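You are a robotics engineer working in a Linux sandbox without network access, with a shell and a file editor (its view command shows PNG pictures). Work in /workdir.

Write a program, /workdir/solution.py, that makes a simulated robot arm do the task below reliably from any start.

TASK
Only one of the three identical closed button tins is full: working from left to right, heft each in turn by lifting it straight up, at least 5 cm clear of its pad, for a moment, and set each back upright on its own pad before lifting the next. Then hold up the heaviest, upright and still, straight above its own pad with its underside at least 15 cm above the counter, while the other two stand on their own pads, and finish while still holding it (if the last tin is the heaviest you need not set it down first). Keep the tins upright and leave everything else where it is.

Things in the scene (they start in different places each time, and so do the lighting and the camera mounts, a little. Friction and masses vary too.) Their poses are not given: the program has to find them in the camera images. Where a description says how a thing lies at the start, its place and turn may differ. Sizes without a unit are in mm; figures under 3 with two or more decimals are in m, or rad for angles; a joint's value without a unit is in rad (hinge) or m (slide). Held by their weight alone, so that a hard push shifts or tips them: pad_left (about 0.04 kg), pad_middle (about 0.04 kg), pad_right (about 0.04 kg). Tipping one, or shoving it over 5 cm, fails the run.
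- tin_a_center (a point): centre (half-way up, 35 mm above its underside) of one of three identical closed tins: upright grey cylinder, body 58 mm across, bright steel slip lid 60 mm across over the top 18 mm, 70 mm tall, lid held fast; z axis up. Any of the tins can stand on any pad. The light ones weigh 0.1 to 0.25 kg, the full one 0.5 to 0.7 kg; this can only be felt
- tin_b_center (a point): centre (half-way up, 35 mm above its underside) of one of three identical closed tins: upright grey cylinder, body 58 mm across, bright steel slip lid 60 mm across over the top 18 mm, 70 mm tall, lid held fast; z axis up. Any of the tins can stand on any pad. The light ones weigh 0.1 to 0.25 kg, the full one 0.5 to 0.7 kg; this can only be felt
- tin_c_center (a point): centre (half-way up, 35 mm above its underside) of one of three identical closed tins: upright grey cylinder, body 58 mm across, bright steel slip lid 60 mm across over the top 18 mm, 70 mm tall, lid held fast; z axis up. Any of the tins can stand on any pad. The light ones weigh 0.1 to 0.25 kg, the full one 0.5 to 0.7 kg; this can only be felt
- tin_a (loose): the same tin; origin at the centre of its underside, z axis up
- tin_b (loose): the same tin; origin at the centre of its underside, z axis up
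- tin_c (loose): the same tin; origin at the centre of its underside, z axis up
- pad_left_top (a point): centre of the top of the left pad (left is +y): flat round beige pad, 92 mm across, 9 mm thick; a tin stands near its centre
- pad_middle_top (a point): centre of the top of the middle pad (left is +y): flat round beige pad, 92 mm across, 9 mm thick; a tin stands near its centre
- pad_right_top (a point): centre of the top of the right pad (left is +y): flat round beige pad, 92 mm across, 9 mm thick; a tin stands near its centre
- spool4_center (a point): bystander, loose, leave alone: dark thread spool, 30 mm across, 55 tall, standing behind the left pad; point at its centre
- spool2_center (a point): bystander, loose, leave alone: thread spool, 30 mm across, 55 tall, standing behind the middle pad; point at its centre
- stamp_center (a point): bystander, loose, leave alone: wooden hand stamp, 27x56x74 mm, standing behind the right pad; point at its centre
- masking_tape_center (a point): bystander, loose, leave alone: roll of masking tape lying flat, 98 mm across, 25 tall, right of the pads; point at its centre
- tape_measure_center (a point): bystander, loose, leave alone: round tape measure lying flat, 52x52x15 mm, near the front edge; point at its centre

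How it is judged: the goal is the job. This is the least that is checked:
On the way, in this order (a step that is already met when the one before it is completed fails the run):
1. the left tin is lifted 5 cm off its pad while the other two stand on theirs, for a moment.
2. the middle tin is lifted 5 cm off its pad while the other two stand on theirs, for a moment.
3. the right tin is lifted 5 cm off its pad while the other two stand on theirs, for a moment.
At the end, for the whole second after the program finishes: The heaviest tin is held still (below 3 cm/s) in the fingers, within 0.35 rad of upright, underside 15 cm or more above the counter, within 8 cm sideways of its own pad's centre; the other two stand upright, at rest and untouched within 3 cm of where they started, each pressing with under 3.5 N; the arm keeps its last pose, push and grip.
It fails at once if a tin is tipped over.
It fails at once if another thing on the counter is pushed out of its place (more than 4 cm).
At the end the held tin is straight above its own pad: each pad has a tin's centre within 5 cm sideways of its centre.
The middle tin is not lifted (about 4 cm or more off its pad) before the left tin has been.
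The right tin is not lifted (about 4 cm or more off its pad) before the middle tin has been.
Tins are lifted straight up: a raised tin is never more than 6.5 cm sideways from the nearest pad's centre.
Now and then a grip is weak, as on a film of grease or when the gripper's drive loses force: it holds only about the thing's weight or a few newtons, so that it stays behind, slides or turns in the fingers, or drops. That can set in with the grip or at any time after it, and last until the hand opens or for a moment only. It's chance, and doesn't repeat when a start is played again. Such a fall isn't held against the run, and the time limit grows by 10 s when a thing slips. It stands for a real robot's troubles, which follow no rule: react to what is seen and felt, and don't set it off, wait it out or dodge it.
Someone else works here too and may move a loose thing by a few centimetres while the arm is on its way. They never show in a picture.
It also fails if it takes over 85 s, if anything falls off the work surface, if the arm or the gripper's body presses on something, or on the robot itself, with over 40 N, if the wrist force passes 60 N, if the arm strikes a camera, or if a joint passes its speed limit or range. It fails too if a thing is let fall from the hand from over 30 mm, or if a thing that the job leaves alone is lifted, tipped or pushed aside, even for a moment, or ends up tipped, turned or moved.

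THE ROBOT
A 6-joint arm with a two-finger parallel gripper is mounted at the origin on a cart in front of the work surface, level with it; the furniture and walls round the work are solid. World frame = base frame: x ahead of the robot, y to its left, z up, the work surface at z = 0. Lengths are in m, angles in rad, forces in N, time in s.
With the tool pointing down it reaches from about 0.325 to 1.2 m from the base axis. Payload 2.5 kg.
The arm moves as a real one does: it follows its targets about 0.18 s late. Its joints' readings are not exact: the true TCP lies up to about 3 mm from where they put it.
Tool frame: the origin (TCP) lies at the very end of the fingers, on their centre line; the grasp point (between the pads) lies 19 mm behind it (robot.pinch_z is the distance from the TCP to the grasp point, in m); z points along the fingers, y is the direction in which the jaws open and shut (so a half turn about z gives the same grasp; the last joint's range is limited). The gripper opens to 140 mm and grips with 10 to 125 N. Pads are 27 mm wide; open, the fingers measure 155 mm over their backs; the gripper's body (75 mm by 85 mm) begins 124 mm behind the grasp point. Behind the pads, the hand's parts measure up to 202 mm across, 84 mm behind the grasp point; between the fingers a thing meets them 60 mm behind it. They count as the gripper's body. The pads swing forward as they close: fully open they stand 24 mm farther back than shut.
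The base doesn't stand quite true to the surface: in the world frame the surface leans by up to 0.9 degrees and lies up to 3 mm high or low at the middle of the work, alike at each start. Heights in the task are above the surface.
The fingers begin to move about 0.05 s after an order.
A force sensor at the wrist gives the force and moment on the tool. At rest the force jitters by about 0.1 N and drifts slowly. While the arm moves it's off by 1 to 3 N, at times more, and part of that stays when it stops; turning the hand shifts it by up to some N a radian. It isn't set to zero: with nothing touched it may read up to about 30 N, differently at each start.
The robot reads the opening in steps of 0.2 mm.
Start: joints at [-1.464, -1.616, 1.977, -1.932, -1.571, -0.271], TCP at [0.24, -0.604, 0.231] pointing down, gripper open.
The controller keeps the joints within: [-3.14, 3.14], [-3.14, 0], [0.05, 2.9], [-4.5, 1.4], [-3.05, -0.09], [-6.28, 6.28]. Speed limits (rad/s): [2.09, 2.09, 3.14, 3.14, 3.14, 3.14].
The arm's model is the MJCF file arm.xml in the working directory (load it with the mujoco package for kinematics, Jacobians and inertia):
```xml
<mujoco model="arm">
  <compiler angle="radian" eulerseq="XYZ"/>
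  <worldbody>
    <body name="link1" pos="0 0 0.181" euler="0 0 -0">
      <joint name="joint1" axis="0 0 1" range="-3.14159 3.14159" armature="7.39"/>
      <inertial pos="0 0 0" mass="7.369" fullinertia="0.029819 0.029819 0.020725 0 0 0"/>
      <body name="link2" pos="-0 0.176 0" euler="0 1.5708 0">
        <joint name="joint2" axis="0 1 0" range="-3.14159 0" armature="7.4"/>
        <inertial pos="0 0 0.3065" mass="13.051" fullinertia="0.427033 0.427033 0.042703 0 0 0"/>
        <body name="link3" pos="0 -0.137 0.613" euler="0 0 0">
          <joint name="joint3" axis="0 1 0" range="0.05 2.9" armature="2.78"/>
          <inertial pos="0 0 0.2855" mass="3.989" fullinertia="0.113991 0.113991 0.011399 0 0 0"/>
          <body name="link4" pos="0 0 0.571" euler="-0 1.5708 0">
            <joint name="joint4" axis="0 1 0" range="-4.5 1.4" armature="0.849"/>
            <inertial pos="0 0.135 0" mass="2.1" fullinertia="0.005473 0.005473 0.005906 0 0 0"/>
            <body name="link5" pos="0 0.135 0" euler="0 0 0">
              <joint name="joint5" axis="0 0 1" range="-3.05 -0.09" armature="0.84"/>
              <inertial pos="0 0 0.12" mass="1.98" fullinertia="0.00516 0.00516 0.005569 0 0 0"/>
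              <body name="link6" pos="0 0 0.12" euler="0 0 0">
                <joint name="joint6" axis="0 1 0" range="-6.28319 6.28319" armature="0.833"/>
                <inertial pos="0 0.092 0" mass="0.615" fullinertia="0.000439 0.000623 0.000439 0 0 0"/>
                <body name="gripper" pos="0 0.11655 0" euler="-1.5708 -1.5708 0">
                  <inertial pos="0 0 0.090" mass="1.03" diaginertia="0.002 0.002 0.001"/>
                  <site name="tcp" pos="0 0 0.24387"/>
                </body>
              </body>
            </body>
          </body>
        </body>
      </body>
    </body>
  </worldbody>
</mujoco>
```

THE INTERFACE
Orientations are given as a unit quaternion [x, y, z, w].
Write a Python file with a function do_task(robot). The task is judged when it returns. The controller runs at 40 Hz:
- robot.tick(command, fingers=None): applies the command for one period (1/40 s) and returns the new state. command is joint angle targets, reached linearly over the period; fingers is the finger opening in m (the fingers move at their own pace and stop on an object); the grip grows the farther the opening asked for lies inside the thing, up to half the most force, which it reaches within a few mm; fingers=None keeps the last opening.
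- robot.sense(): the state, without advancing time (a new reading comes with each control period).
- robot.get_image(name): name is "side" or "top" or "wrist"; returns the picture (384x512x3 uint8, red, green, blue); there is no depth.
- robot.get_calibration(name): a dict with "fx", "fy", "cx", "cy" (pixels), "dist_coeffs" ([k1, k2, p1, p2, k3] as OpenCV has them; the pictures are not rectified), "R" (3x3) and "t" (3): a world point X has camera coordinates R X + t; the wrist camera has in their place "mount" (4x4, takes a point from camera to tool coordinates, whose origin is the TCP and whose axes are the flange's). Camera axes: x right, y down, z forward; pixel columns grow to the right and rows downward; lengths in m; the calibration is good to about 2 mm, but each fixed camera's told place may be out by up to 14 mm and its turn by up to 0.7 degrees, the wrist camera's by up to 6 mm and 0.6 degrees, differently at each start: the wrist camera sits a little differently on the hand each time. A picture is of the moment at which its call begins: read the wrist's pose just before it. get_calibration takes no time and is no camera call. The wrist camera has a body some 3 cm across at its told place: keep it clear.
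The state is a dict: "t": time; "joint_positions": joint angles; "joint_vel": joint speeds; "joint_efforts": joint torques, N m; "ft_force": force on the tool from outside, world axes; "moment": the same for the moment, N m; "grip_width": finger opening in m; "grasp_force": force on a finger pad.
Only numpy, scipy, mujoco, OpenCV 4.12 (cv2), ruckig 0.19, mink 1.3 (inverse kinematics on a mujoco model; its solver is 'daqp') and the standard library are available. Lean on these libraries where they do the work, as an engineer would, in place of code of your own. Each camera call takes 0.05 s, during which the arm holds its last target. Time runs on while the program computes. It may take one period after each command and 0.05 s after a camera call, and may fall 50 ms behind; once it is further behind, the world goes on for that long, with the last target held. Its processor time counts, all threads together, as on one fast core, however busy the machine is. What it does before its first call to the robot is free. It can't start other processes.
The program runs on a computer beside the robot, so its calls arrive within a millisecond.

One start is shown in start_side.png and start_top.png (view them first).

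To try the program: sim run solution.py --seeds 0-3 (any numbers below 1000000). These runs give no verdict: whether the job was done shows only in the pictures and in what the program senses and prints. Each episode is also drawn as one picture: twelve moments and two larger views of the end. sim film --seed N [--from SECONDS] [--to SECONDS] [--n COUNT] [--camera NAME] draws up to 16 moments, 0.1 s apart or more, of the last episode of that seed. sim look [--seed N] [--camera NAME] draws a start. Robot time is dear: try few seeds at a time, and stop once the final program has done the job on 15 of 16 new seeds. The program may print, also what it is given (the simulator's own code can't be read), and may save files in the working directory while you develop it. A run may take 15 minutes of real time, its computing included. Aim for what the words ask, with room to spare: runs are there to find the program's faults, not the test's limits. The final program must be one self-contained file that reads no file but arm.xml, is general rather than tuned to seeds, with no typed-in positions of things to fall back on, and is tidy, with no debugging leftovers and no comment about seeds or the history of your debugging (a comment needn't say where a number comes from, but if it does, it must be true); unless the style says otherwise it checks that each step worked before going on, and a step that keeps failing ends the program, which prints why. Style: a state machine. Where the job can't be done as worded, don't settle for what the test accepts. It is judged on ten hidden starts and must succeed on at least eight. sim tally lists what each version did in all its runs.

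View /workdir/start_side.png

View /workdir/start_top.png

```bash
cd /workdir; ls -la; cat arm.xml; sim --help; nproc; python -V
```

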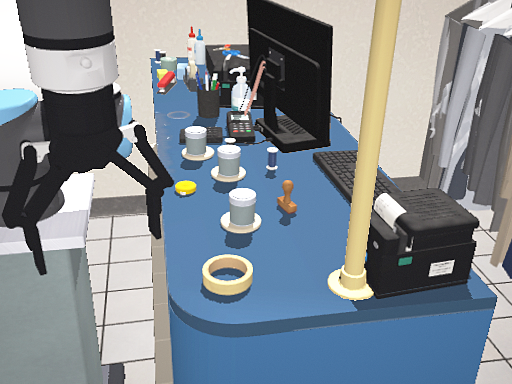

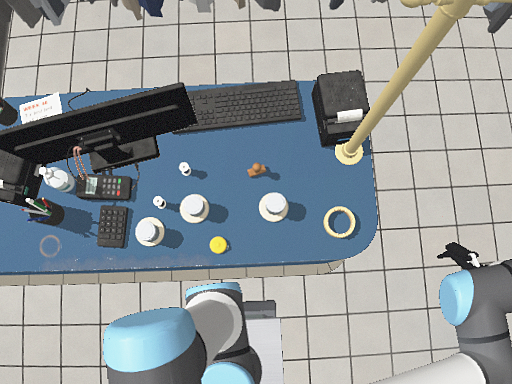

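```text
total 648
drwxr-xr-x  3 agent agent   4096 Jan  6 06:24 .
drwxr-xr-x 23 root  root    4096 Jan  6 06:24 ..
-rw-r--r--  1 agent agent   1916 Jan  1  1970 arm.xml
drwxr-xr-x  2 agent agent   4096 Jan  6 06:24 pics
-rw-r--r--  1 agent agent 295744 Jan  1  1970 start_side.png
-rw-r--r--  1 agent agent 346224 Jan  1  1970 start_top.png
<mujoco model="arm">
  <compiler angle="radian" eulerseq="XYZ"/>
  <worldbody>
    <body name="link1" pos="0 0 0.181" euler="0 0 -0">
      <joint name="joint1" axis="0 0 1" range="-3.14159 3.14159" armature="7.39"/>
      <inertial pos="0 0 0" mass="7.369" fullinertia="0.029819 0.029819 0.020725 0 0 0"/>
      <body name="link2" pos="-0 0.176 0" euler="0 1.5708 0">
        <joint name="joint2" axis="0 1 0" range="-3.14159 0" armature="7.4"/>
        <inertial pos="0 0 0.3065" mass="13.051" fullinertia="0.427033 0.427033 0.042703 0 0 0"/>
        <body name="link3" pos="0 -0.137 0.613" euler="0 0 0">
          <joint name="joint3" axis="0 1 0" range="0.05 2.9" armature="2.78"/>
          <inertial pos="0 0 0.2855" mass="3.989" fullinertia="0.113991 0.113991 0.011399 0 0 0"/>
          <body name="link4" pos="0 0 0.571" euler="-0 1.5708 0">
            <joint name="joint4" axis="0 1 0" range="-4.5 1.4" armature="0.849"/>
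            <inertial pos="0 0.135 0" mass="2.1" fullinertia="0.005473 0.005473 0.005906 0 0 0"/>
            <body name="link5" pos="0 0.135 0" euler="0 0 0">
              <joint name="joint5" axis="0 0 1" range="-3.05 -0.09" armature="0.84"/>
              <inertial pos="0 0 0.12" mass="1.98" fullinertia="0.00516 0.00516 0.005569 0 0 0"/>
              <body name="link6" pos="0 0 0.12" euler="0 0 0">
                <joint name="joint6" axis="0 1 0" range="-6.28319 6.28319" armature="0.833"/>
                <inertial pos="0 0.092 0" mass="0.615" fullinertia="0.000439 0.000623 0.000439 0 0 0"/>
                <body name="gripper" pos="0 0.11655 0" euler="-1.5708 -1.5708 0">
                  <inertial pos="0 0 0.090" mass="1.03" diaginertia="0.002 0.002 0.001"/>
                  <site name="tcp" pos="0 0 0.24387"/>
                </body>
              </body>
            </body>
          </body>
        </body>
      </body>
    </body>
  </worldbody>
</mujoco>usage: sim [-h] {run,look,film,tally} ...

positional arguments:
  {run,look,film,tally}

options:
  -h, --help            show this help message and exit
4
Python 3.13.15
```

```bash
cd /workdir; sim run -h; sim look -h; sim film -h; for s in 1 2 3; do sim look --seed $s; done; ls pics
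```

```text
usage: sim run [-h] [--seeds SEEDS] [--film] program

positional arguments:
  program

options:
  -h, --help     show this help message and exit
  --seeds SEEDS
  --film
usage: sim look [-h] [--seed SEED] [--camera CAMERA]

options:
  -h, --help       show this help message and exit
  --seed SEED
  --camera CAMERA
usage: sim film [-h] [--seed SEED] [--from START] [--to STOP] [--n N]
                [--camera CAMERA]

options:
  -h, --help       show this help message and exit
  --seed SEED
  --from START
  --to STOP
  --n N
  --camera CAMERA
picture: /workdir/pics/look_1.png
picture: /workdir/pics/look_2.png
picture: /workdir/pics/look_3.png
look_1.png
look_2.png
look_3.png
```

View /workdir/pics/look_1.png

View /workdir/pics/look_2.png

View /workdir/pics/look_3.png

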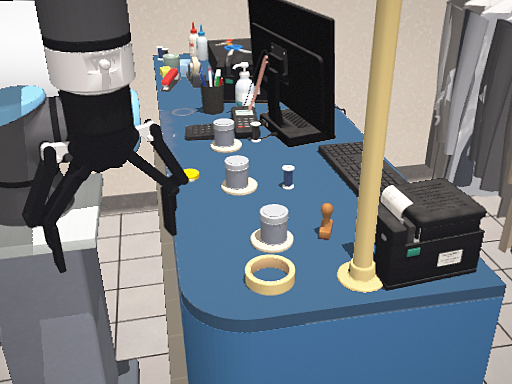

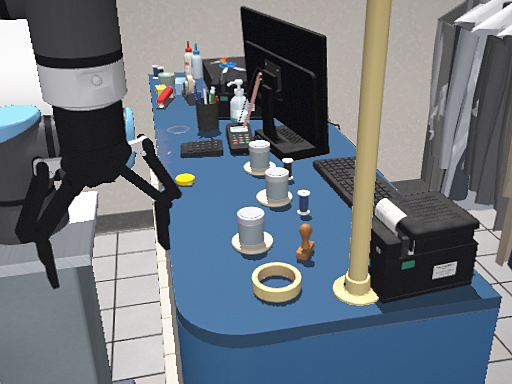

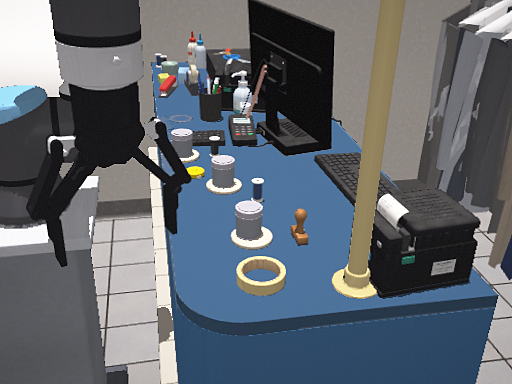

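```bash
cd /workdir; mkdir -p dev; for s in 1 2 3 4 5 6 7 8 9; do sim look --seed $s --camera top >/dev/null; cp pics/look_$s*.png dev/ ; done; ls pics
cat > probe.py <<'E'
import numpy as np, cv2, pickle
def do_task(robot):
    np.set_printoptions(precision=4,suppress=True)
    print(robot.sense(), robot.pinch_z, [a for a in dir(robot) if a[0]!='_'])
    d={}
    for n in ['side','top','wrist']:
        c=robot.get_calibration(n); print(n,c)
        d[n]=(c,robot.get_image(n))
        cv2.imwrite(f'dev/p_{n}.png',d[n][1][...,::-1])
    pickle.dump(d,open('dev/probe.pkl','wb'))
E
sim run probe.py --seeds 0
```

```text
look_1.png
look_10.png
look_11.png
look_12.png
look_2.png
look_3.png
look_4.png
look_5.png
look_6.png
look_7.png
look_8.png
look_9.png
seed 0: ran (1.45 s)
  peaks (forces smoothed over 0.04 s; joint_speed as a share of its limit): {'wrist_N': 0.02, 'joint_speed': 0.0}
  printed:
    {'t': 0.0, 'joint_positions': array([-1.464 , -1.6163,  1.9774, -1.9319, -1.5708, -0.271 ]), 'joint_vel': array([ 0.001 , -0.0005, -0.0023, -0.0007, -0.0017, -0.0002]), 'joint_efforts': array([ -0.4071, -40.5935, -44.5902,  -4.2486,  -0.0295,   0.0025]), 'ft_force': array([  4.3256,   8.1293, -13.6048]), 'moment': array([ 0.2615, -0.0178,  0.073 ]), 'grasp_force': 0.0, 'grip_width': 0.14007999999999998} 0.0188 ['MotionError', 'get_calibration', 'get_image', 'pinch_z', 'sense', 'tick']
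    side {'fx': 550.3561937652827, 'fy': 550.3561937652827, 'cx': 259.0654191311658, 'cy': 185.63489490644466, 'dist_coeffs': array([0.0883, 0.    , 0.    , 0.    , 0.    ]), 'R': array([[ 0.9767, -0.2139, -0.0153],
           [-0.1086, -0.4317, -0.8954],
           [ 0.1849,  0.8763, -0.4449]]), 't': array([-0.5356,  0.0718,  1.3141])}
    top {'fx': 431.1418154459911, 'fy': 431.1418154459911, 'cx': 253.01156746502406, 'cy': 190.05742316290196, 'dist_coeffs': array([-0.1162,  0.    ,  0.    ,  0.    ,  0.    ]), 'R': array([[-0.0101, -0.9999,  0.0009],
           [-0.9759,  0.0096, -0.2179],
           [ 0.2178, -0.003 , -0.976 ]]), 't': array([-0.0595,  0.5553,  1.254 ])}
    wrist {'fx': 305.948934103487, 'fy': 305.948934103487, 'cx': 253.48630632346254, 'cy': 195.68727117822945, 'dist_coeffs': array([-0.0381,  0.    ,  0.    ,  0.    ,  0.    ]), 'mount': array([[ 0.0003, -0.971 , -0.2391,  0.0802],
           [ 1.    ,  0.0002,  0.0004, -0.0094],
           [-0.0003, -0.2391,  0.971 , -0.2232],
           [ 0.    ,  0.    ,  0.    ,  1.    ]])}
1 run
```

```bash
cd /workdir; python -c "
import cv2,numpy as np
ims=[cv2.imread(f'pics/look_{i}.png')[60:300,40:420] for i in range(4,13)]
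cv2.imwrite('dev/m.png',cv2.resize(np.vstack([np.hstack(ims[i*3:i*3+3]) for i in range(3)]),None,fx=1.5,fy=1.5,interpolation=cv2.INTER_CUBIC))"
```

View /workdir/dev/m.png

View /workdir/dev/p_wrist.png

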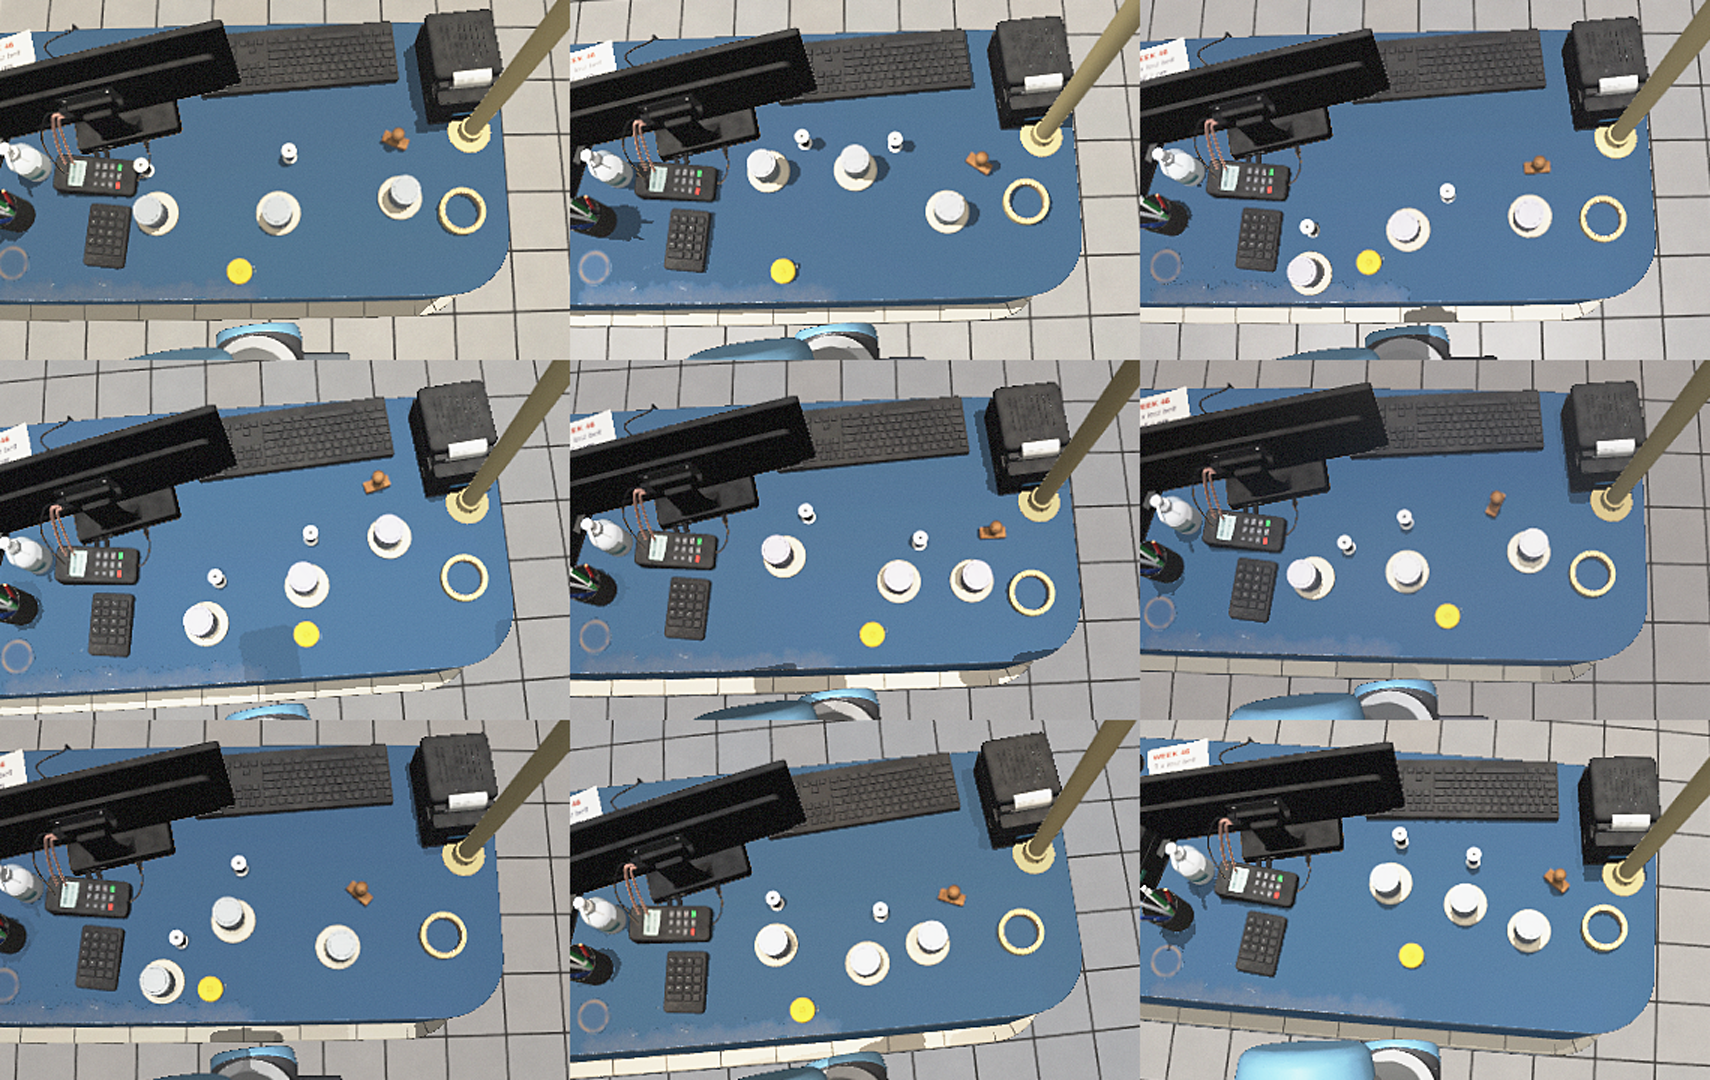

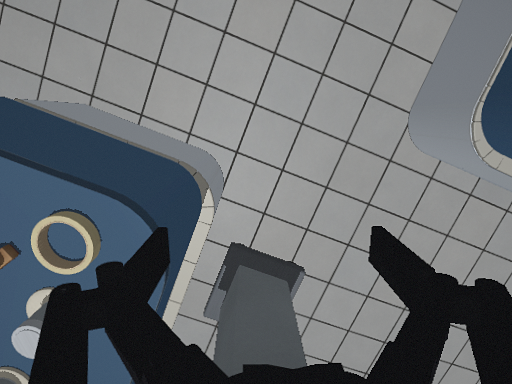

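```bash
cd /workdir; cat > dev/geo.py <<'E'
import numpy as np, cv2, pickle, mujoco
np.set_printoptions(precision=3,suppress=True)
d=pickle.load(open('dev/probe.pkl','rb'))
def ray(n,u):
    c=d[n][0];K=np.array([[c['fx'],0,c['cx']],[0,c['fy'],c['cy']],[0,0,1]])
    p=cv2.undistortPoints(np.array([[u]],float),K,c['dist_coeffs'])[0,0]
    return -c['R'].T@c['t'], c['R'].T@np.r_[p,1]
def pl(n,u,z):
    o,r=ray(n,u);return o+r*(z-o[2])/r[2]
def tri(a,b):
    o,r=ray('top',a);p,s=ray('side',b);x=np.linalg.lstsq(np.c_[r,-s],p-o,rcond=None)[0];return o+r*x[0],p+s*x[1]
print(ray('top',(0,0))[0],ray('side',(0,0))[0])
for n,u,z in [('pole',(349,153),0),('L',(150,231),.04),('M',(194,208),.04),('R',(274,207),.04),('tape',(339,222),.02),('front',(200,268),0),('monbase',(158,155),0),('term',(130,190),.03),('calc',(127,230),.01)]: print(n,pl('top',u,z))
print('mon corner',tri((190,86),(331,27)))
print('mon left',pl('top',(0,135),.42))
print('pole',tri((440,22),(388,0)))
m=mujoco.MjModel.from_xml_path('arm.xml');D=mujoco.MjData(m);D.qpos[:]=[-1.464, -1.616, 1.977, -1.932, -1.571, -0.271];mujoco.mj_kinematics(m,D);print(D.xpos,D.site_xpos,D.site_xmat.reshape(3,3))
E
python dev/geo.py
```

View /workdir/dev/p_top.png

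```text
[ 0.268 -0.061  1.345] [ 0.288 -1.235  0.641]
pole [ 0.69  -0.381  0.   ]
L [0.434 0.251 0.04 ]
M [0.505 0.117 0.04 ]
R [ 0.505 -0.129  0.04 ]
tape [ 0.459 -0.332  0.02 ]
front [0.323 0.101 0.   ]
monbase [0.689 0.245 0.   ]
term [0.566 0.323 0.03 ]
calc [0.441 0.332 0.01 ]
mon corner (array([0.747, 0.088, 0.378]), array([0.754, 0.086, 0.381]))
mon left [0.614 0.535 0.42 ]
pole (array([ 0.777, -0.445,  0.606]), array([ 0.668, -0.409,  0.512]))
[[ 0.     0.     0.   ]
 [ 0.     0.     0.181]
 [ 0.175  0.019  0.181]
 [ 0.036  0.032  0.793]
 [ 0.093 -0.499  0.592]
 [ 0.227 -0.485  0.592]
 [ 0.24  -0.604  0.592]
 [ 0.24  -0.604  0.475]] [[ 0.24  -0.604  0.231]] [[ 0.369 -0.929 -0.   ]
 [-0.929 -0.369 -0.   ]
 [ 0.     0.    -1.   ]]
```

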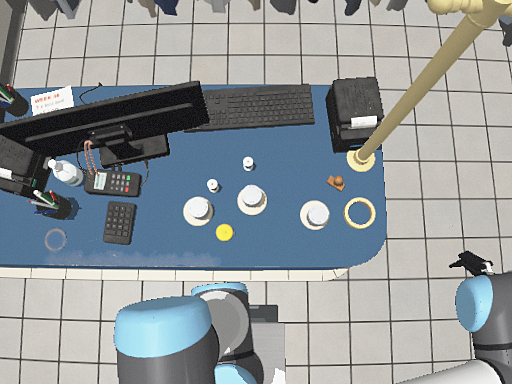

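```bash
cd /workdir; cat > dev/base.py <<'E'
import cv2
import mink
import mujoco
import numpy as np
from ruckig import InputParameter, Ruckig, Trajectory
from scipy.spatial.transform import Rotation
import pickle,time
cv2.setNumThreads(1)
DT=1/40
class Arm:
    def __init__(s,robot):
        s.model=mujoco.MjModel.from_xml_path('arm.xml'); s.data=mujoco.MjData(s.model)
        s.cfg=mink.Configuration(s.model)
        s.task=mink.FrameTask('tcp','site',1.,1.)
        s.robot=robot; s.state=robot.sense(); s.q=s.state['joint_positions'].copy(); s.cfg.update(s.q)
        T=s.tool(); s.goal=np.r_[T[:3,3],np.arctan2(T[1,0],T[0,0])]; s.fingers=None; s.log=[]
    def tool(s):
        s.data.qpos[:]=s.robot.sense()['joint_positions']; mujoco.mj_kinematics(s.model,s.data)
        T=np.eye(4);T[:3,:3]=s.data.site_xmat[0].reshape(3,3);T[:3,3]=s.data.site_xpos[0];return T
    def tick(s,p=None):
        if p is not None:
            s.goal=np.array(p)
            R=mink.SO3.from_z_radians(p[3])@mink.SO3.from_x_radians(np.pi)
            s.task.set_target(mink.SE3.from_rotation_and_translation(R,s.goal[:3]))
            for _ in range(2): s.cfg.integrate_inplace(mink.solve_ik(s.cfg,[s.task],1.,'daqp',damping=1e-8,limits=[]),1.)
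            s.q=s.cfg.q
        s.state=s.robot.tick(s.q,s.fingers)
        st=s.state
        s.log.append(np.r_[st['t'],s.goal,s.tool()[:3,3],st['ft_force'],st['moment'],st['grip_width'],st['grasp_force'],st['joint_efforts']])
    def wait(s,t):
        for _ in range(round(t/DT)): s.tick()
    def move(s,p,v=.35,a=.8):
        i=InputParameter(4);i.current_position=list(s.goal);i.target_position=list(p)
        i.max_velocity=[v]*3+[1.5];i.max_acceleration=[a]*3+[4];i.max_jerk=[a*8]*3+[30]
        from ruckig import Synchronization
        i.synchronization=Synchronization.Phase
        tr=Trajectory(4);Ruckig(4).calculate(i,tr)
        for t in np.arange(DT,tr.duration+DT,DT): s.tick(tr.at_time(min(t,tr.duration))[0])
def K(c): return np.array([[c['fx'],0,c['cx']],[0,c['fy'],c['cy']],[0,0,1]])
def top_tins(img,c):
    xs=np.arange(.25,.8,.002);ys=np.arange(-.45,.45,.002)
    X,Y=np.meshgrid(xs,ys,indexing='ij');P=np.c_[X.ravel(),Y.ravel(),np.full(X.size,.03)]
    C=P@c['R'].T+c['t'];n=C[:,:2]/C[:,2:];n*=1+c['dist_coeffs'][0]*(n**2).sum(1,keepdims=True)
    uv=(n*[c['fx'],c['fy']]+[c['cx'],c['cy']]).astype(np.float32).reshape(*X.shape,2)
    pl=cv2.remap(img,uv,None,cv2.INTER_LINEAR);h=cv2.cvtColor(pl,cv2.COLOR_RGB2HSV)
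    pale=((h[...,1]<70)&(h[...,2]>110)).astype(np.float32);blue=((h[...,1]>70)&(abs(h[...,0].astype(int)-105)<15)).astype(np.float32)
    r=np.hypot(*np.mgrid[-36:37,-36:37])*.002
    d=(r<.044)*1.;g=((r>.055)&(r<.07))*1.
    sc=cv2.filter2D(pale,-1,d/d.sum())*cv2.filter2D(blue,-1,g/g.sum())
    out=[]
    for k in range(5):
        i,j=np.unravel_index(sc.argmax(),sc.shape);out.append((xs[i],ys[j],sc[i,j]));cv2.circle(sc,(int(j),int(i)),45,0,-1)
    return np.array(out)
E
cat dev/base.py > probe.py; cat >> probe.py <<'E'
def do_task(robot):
    A=Arm(robot);rec=[]
    ct=robot.get_calibration('top');top=robot.get_image('top')
    t=top_tins(top,ct);print(t.round(3))
    tins=t[:3][np.argsort(-t[:3,1])]
    def snap():
        A.wait(.5);T=A.tool();rec.append((T,robot.get_image('wrist')))
    A.fingers=.11
    A.move([.45,-.2,.22,0.]);snap()
    A.move([.47,0,.2,np.pi/2]);snap()
    A.move([.5,0,.2,np.pi]);snap()
    for x,y,_ in tins:
        A.move([x,y,.125,np.pi]);snap()
    pickle.dump(dict(rec=rec,c=robot.get_calibration('wrist'),ct=ct,top=top,tins=tins,log=np.array(A.log),side=robot.get_image('side'),cs=robot.get_calibration('side')),open(f'dev/r_{int(ct["fx"]*1000)}_{int(abs(ct["t"][0])*1e5)}.pkl','wb'))
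E
sim run probe.py --seeds 4-6; ls dev pics
python -c "
import cv2,numpy as np,pickle,glob
for k,f in enumerate(sorted(glob.glob('dev/r_*'))):
    d=pickle.load(open(f,'rb'));I=[r[1][...,::-1] for r in d['rec']]
    cv2.imwrite(f'dev/w{k}.png',np.vstack([np.hstack(I[:3]),np.hstack(I[3:])]))"
```

```text
seed 4: ran (12.87 s)
  peaks (forces smoothed over 0.04 s; joint_speed as a share of its limit): {'wrist_N': 1.43, 'joint_speed': 0.47}
  printed:
    [[ 0.492 -0.052  0.963]
     [ 0.43   0.156  0.933]
     [ 0.58  -0.23   0.918]
     [ 0.312 -0.448  0.435]
     [ 0.25  -0.074  0.421]]
seed 5: ran (12.87 s)
  peaks (forces smoothed over 0.04 s; joint_speed as a share of its limit): {'wrist_N': 1.39, 'joint_speed': 0.47}
  printed:
    [[ 0.49  -0.098  0.96 ]
     [ 0.486 -0.252  0.936]
     [ 0.558  0.144  0.905]
     [ 0.312 -0.45   0.424]
     [ 0.25  -0.092  0.395]]
seed 6: ran (13.25 s)
  peaks (forces smoothed over 0.04 s; joint_speed as a share of its limit): {'wrist_N': 1.39, 'joint_speed': 0.47}
  printed:
    [[ 0.494  0.02   0.96 ]
     [ 0.546 -0.236  0.937]
     [ 0.478  0.224  0.892]
     [ 0.318 -0.446  0.397]
     [ 0.292  0.038  0.384]]
seed 4 drawn, picture: /workdir/pics/film_4_4.png
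seed 5 drawn, picture: /workdir/pics/film_4_5.png
seed 6 drawn, picture: /workdir/pics/film_4_6.png
3 run
dev:
base.py
geo.py
look_1.png
look_2.png
look_3.png
look_4.png
look_5.png
look_6.png
look_7.png
look_8.png
look_9.png
m.png
p_side.png
p_top.png
p_wrist.png
probe.pkl
r_431141_10258.pkl
r_431141_4121.pkl
r_431141_5812.pkl

pics:
film_4_4.png
film_4_5.png
film_4_6.png
look_1.png
look_10.png
look_11.png
look_12.png
look_2.png
look_3.png
look_4.png
look_5.png
look_6.png
look_7.png
look_8.png
look_9.png
```

View /workdir/dev/w0.png

View /workdir/dev/w1.png

View /workdir/dev/w2.png

View /workdir/pics/film_4_5.png

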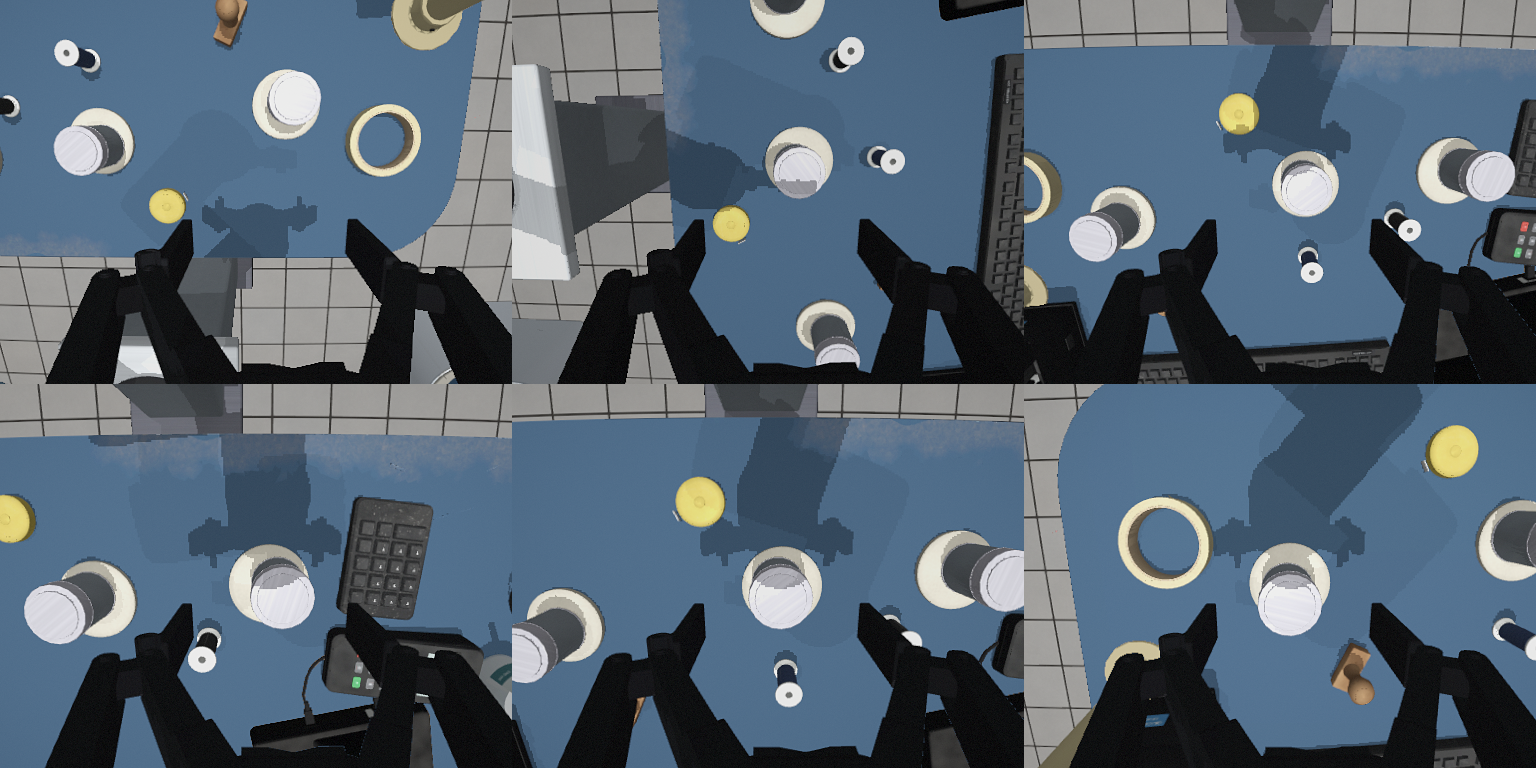

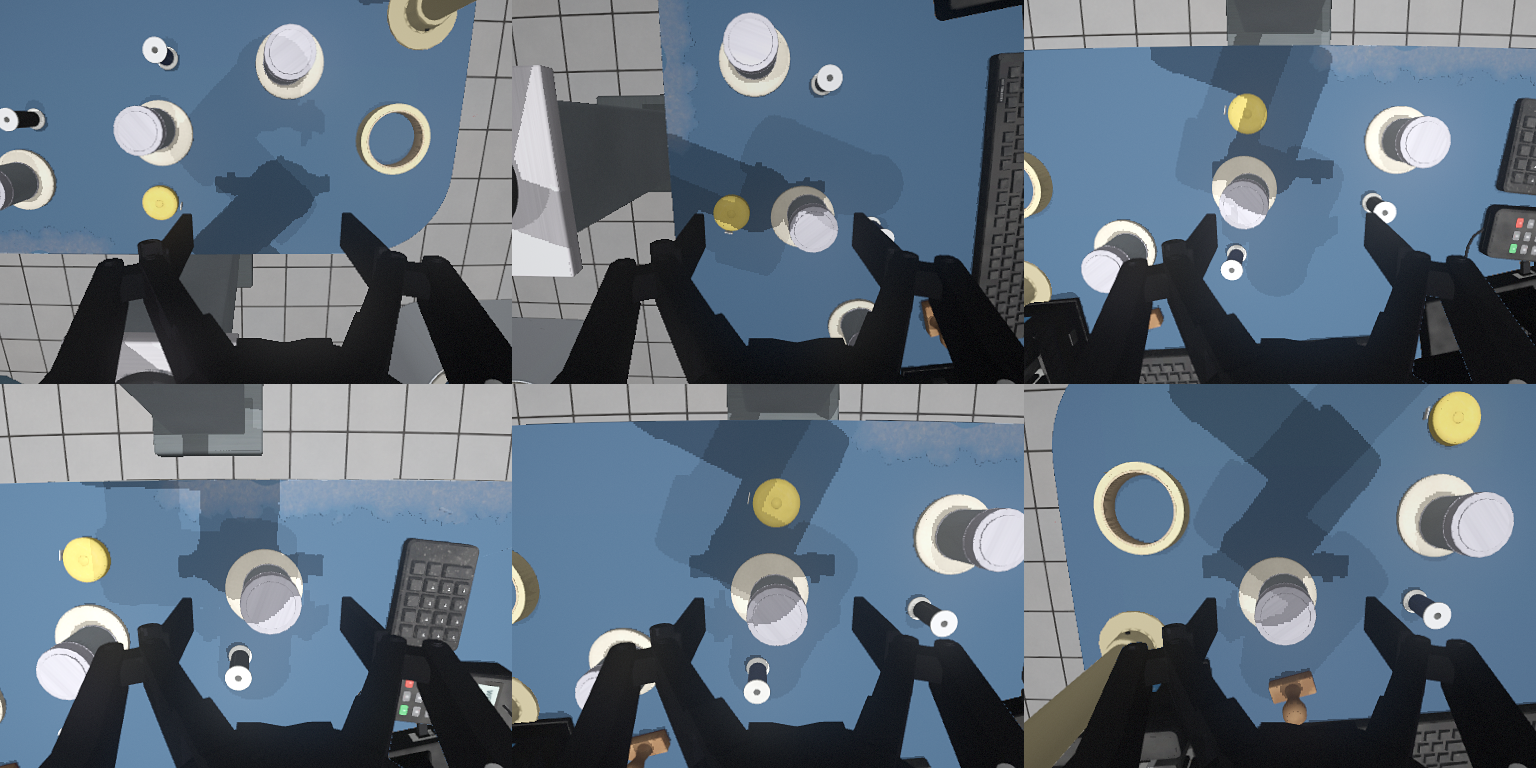

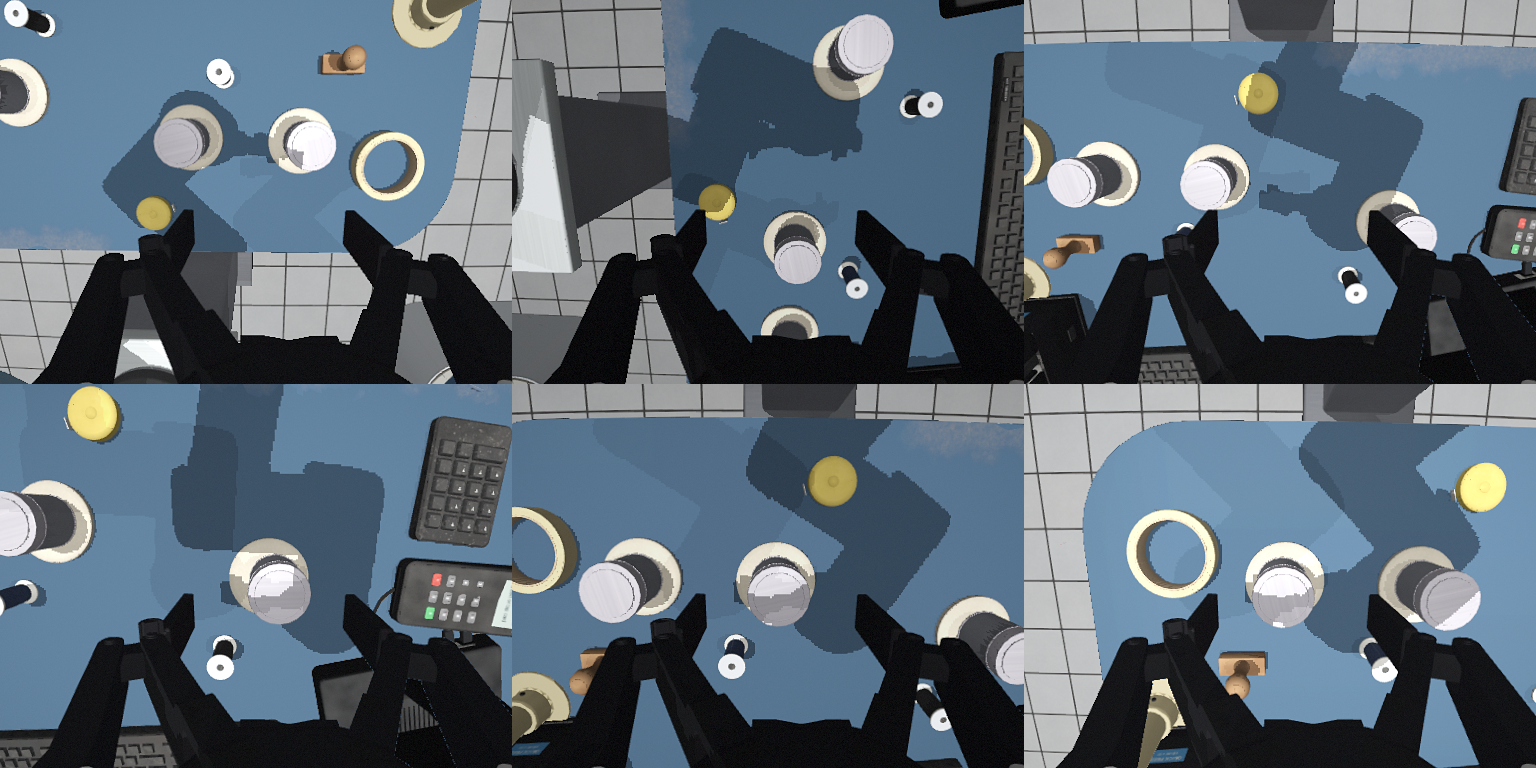

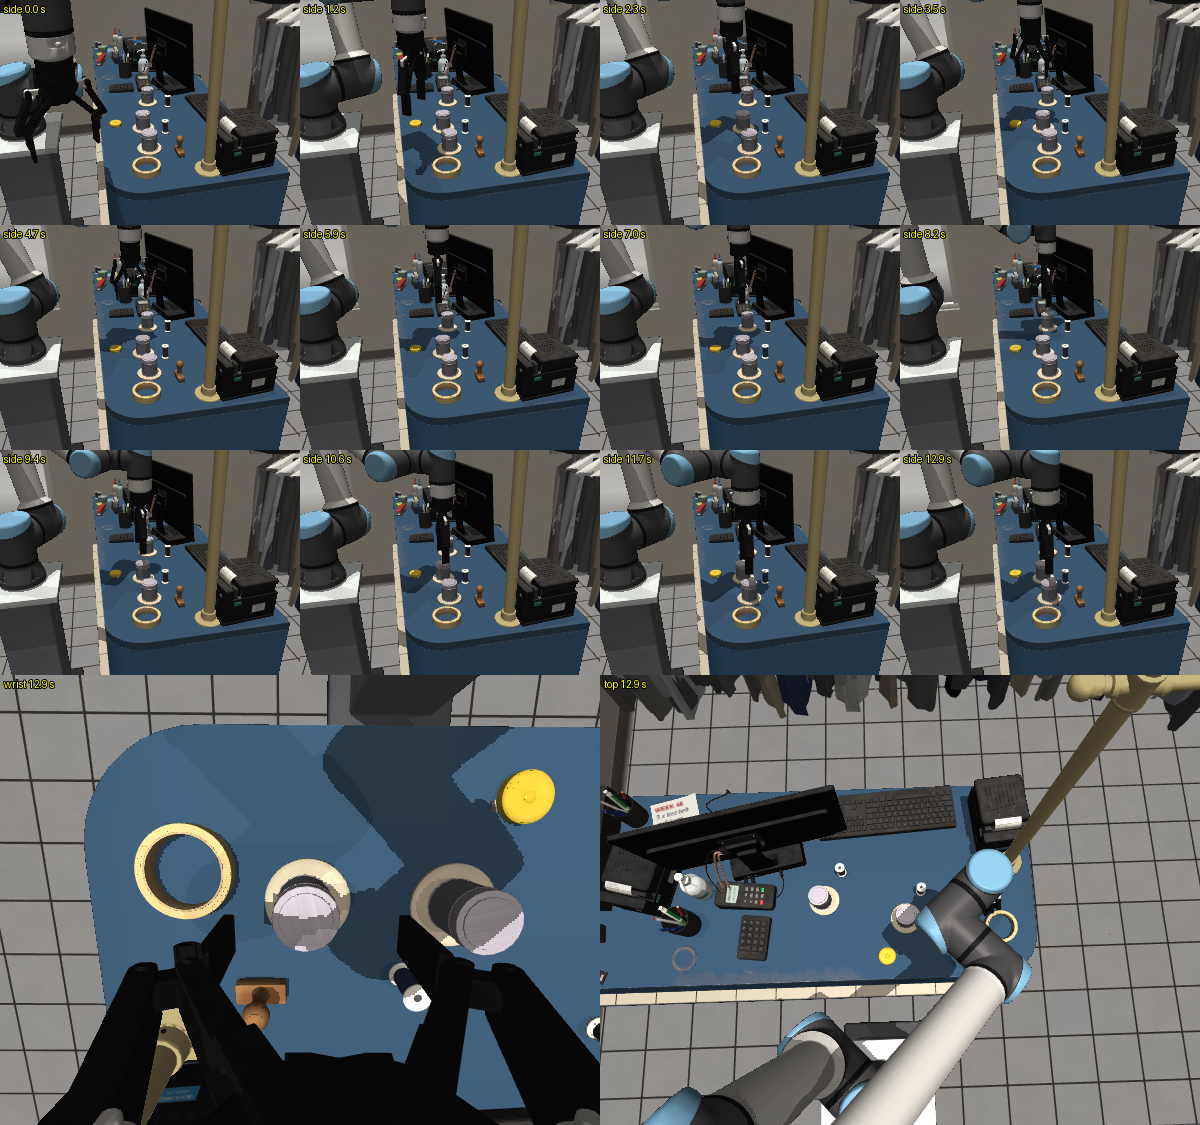

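```bash
cd /workdir; python -c "
import cv2,numpy as np,pickle,glob
rows=[]
for k,f in enumerate(sorted(glob.glob('dev/r_*'))):
    d=pickle.load(open(f,'rb'));I=[r[1][140:270,205:335,::-1] for r in d['rec'][3:]]
    rows.append(np.hstack(I));print(d['c']['mount'].round(3))
cv2.imwrite('dev/z.png',cv2.resize(np.vstack(rows),None,fx=3.5,fy=3.5,interpolation=cv2.INTER_NEAREST))
np.set_printoptions(precision=3,suppress=True,linewidth=200);print(d['log'][::10,[0,1,2,3,4,5,6,7,8,9,10,14]])"
```

View /workdir/dev/z.png

```text
[[ 0.    -0.971 -0.239  0.08 ]
 [ 1.     0.     0.    -0.009]
 [-0.    -0.239  0.971 -0.223]
 [ 0.     0.     0.     1.   ]]
[[ 0.    -0.971 -0.239  0.08 ]
 [ 1.     0.     0.    -0.009]
 [-0.    -0.239  0.971 -0.223]
 [ 0.     0.     0.     1.   ]]
[[ 0.    -0.971 -0.239  0.08 ]
 [ 1.     0.     0.    -0.009]
 [-0.    -0.239  0.971 -0.223]
 [ 0.     0.     0.     1.   ]]
[[  0.075   0.24   -0.604   0.231  -1.193   0.24   -0.604   0.231   1.774  -9.539  -1.792   0.14 ]
 [  0.325   0.249  -0.586   0.231  -1.138   0.242  -0.6     0.231   1.316 -10.985  -1.397   0.11 ]
 [  0.575   0.284  -0.519   0.229  -0.941   0.26   -0.566   0.23    0.949 -11.581  -2.113   0.11 ]
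 [  0.825   0.33   -0.431   0.226  -0.683   0.3    -0.492   0.229   1.764  -9.734  -2.399   0.11 ]
 [  1.075   0.375  -0.344   0.224  -0.425   0.345  -0.406   0.226   0.134 -10.102  -1.341   0.11 ]
 [  1.325   0.42   -0.258   0.222  -0.172   0.391  -0.319   0.224   1.081  -9.083  -1.931   0.11 ]
 [  1.575   0.446  -0.207   0.22   -0.021   0.429  -0.243   0.221   2.23   -9.336  -2.188   0.11 ]
 [  1.825   0.45   -0.2     0.22   -0.      0.447  -0.207   0.22    1.888  -9.988  -2.303   0.11 ]
 [  2.075   0.45   -0.2     0.22   -0.      0.45   -0.201   0.22    1.384 -10.69   -1.939   0.11 ]
 [  2.375   0.45   -0.2     0.22    0.001   0.45   -0.2     0.22    1.102 -10.616  -2.      0.11 ]
 [  2.625   0.451  -0.186   0.219   0.112   0.45   -0.197   0.22    1.392 -11.307  -1.624   0.11 ]
 [  2.875   0.456  -0.143   0.214   0.444   0.453  -0.173   0.217   1.039 -11.526  -1.739   0.11 ]
 [  3.125   0.46   -0.096   0.21    0.819   0.458  -0.129   0.213   1.561 -12.497  -1.418   0.11 ]
 [  3.375   0.465  -0.048   0.205   1.194   0.462  -0.082   0.208   1.635 -11.219  -1.59    0.11 ]
 [  3.625   0.469  -0.009   0.201   1.496   0.467  -0.036   0.204   1.327 -11.328  -2.72    0.11 ]
 [  3.875   0.47   -0.      0.2     1.571   0.469  -0.007   0.201   2.364 -10.954  -2.268   0.11 ]
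 [  4.125   0.47   -0.      0.2     1.571   0.47   -0.001   0.2     2.195 -11.764  -1.804   0.11 ]
 [  4.375   0.47   -0.      0.2     1.571   0.47   -0.      0.2     2.238 -12.025  -1.857   0.11 ]
 [  4.675   0.471  -0.      0.2     1.624   0.47   -0.      0.2     2.506 -11.922  -1.869   0.11 ]
 [  4.925   0.476  -0.      0.2     1.902   0.473   0.      0.2     1.933 -11.373  -2.61    0.11 ]
 [  5.175   0.483  -0.      0.2     2.277   0.479  -0.      0.2     3.127 -11.958  -1.352   0.11 ]
 [  5.425   0.491  -0.      0.2     2.652   0.486  -0.      0.2     2.769 -11.446  -2.562   0.11 ]
 [  5.675   0.497  -0.      0.2     2.999   0.493  -0.      0.2     3.444 -11.811  -2.449   0.11 ]
 [  5.925   0.5    -0.      0.2     3.139   0.498  -0.      0.2     3.142 -11.069  -1.94    0.11 ]
 [  6.175   0.5    -0.      0.2     3.142   0.5     0.      0.2     3.472 -11.021  -1.998   0.11 ]
 [  6.425   0.5    -0.      0.2     3.142   0.5     0.      0.2     3.4   -10.717  -2.06    0.11 ]
 [  6.725   0.501   0.004   0.198   3.142   0.5     0.      0.2     3.221 -11.279  -1.623   0.11 ]
 [  6.975   0.519   0.046   0.176   3.142   0.507   0.015   0.192   2.819 -11.715  -1.888   0.11 ]
 [  7.225   0.546   0.114   0.14    3.142   0.529   0.068   0.165   3.327 -11.168  -1.51    0.11 ]
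 [  7.475   0.558   0.143   0.125   3.142   0.55    0.123   0.136   4.442  -9.663  -2.485   0.11 ]
 [  7.725   0.558   0.144   0.125   3.142   0.557   0.141   0.126   3.445 -10.687  -2.419   0.11 ]
 [  7.975   0.558   0.144   0.125   3.142   0.558   0.144   0.125   3.305 -10.717  -2.008   0.11 ]
 [  8.275   0.557   0.14    0.125   3.142   0.558   0.144   0.125   3.313 -10.28   -2.057   0.11 ]
 [  8.525   0.545   0.098   0.125   3.142   0.554   0.128   0.125   3.568  -9.484  -2.348   0.11 ]
 [  8.775   0.522   0.015   0.125   3.142   0.539   0.071   0.125   5.038  -9.897  -1.578   0.11 ]
 [  9.025   0.5    -0.064   0.125   3.142   0.516  -0.011   0.125   2.647 -10.91   -1.572   0.11 ]
 [  9.275   0.49   -0.097   0.125   3.142   0.498  -0.074   0.125   3.031 -12.265  -1.659   0.11 ]
 [  9.525   0.49   -0.098   0.125   3.142   0.491  -0.095   0.125   3.272 -11.428  -2.041   0.11 ]
 [  9.775   0.49   -0.098   0.125   3.142   0.49   -0.098   0.125   3.563 -10.769  -1.735   0.11 ]
 [ 10.075   0.49   -0.1     0.125   3.142   0.49   -0.098   0.125   3.573 -10.563  -1.837   0.11 ]
 [ 10.325   0.489  -0.138   0.125   3.142   0.49   -0.11    0.125   3.491  -9.371  -1.588   0.11 ]
 [ 10.575   0.487  -0.21    0.125   3.142   0.489  -0.161   0.125   3.506 -10.55   -2.246   0.11 ]
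 [ 10.825   0.486  -0.249   0.125   3.142   0.488  -0.222   0.125   3.76  -11.095  -1.903   0.11 ]
 [ 11.075   0.486  -0.252   0.125   3.142   0.486  -0.248   0.125   3.826 -10.979  -1.773   0.11 ]
 [ 11.325   0.486  -0.252   0.125   3.142   0.486  -0.252   0.125   3.719 -10.854  -2.045   0.11 ]]
```

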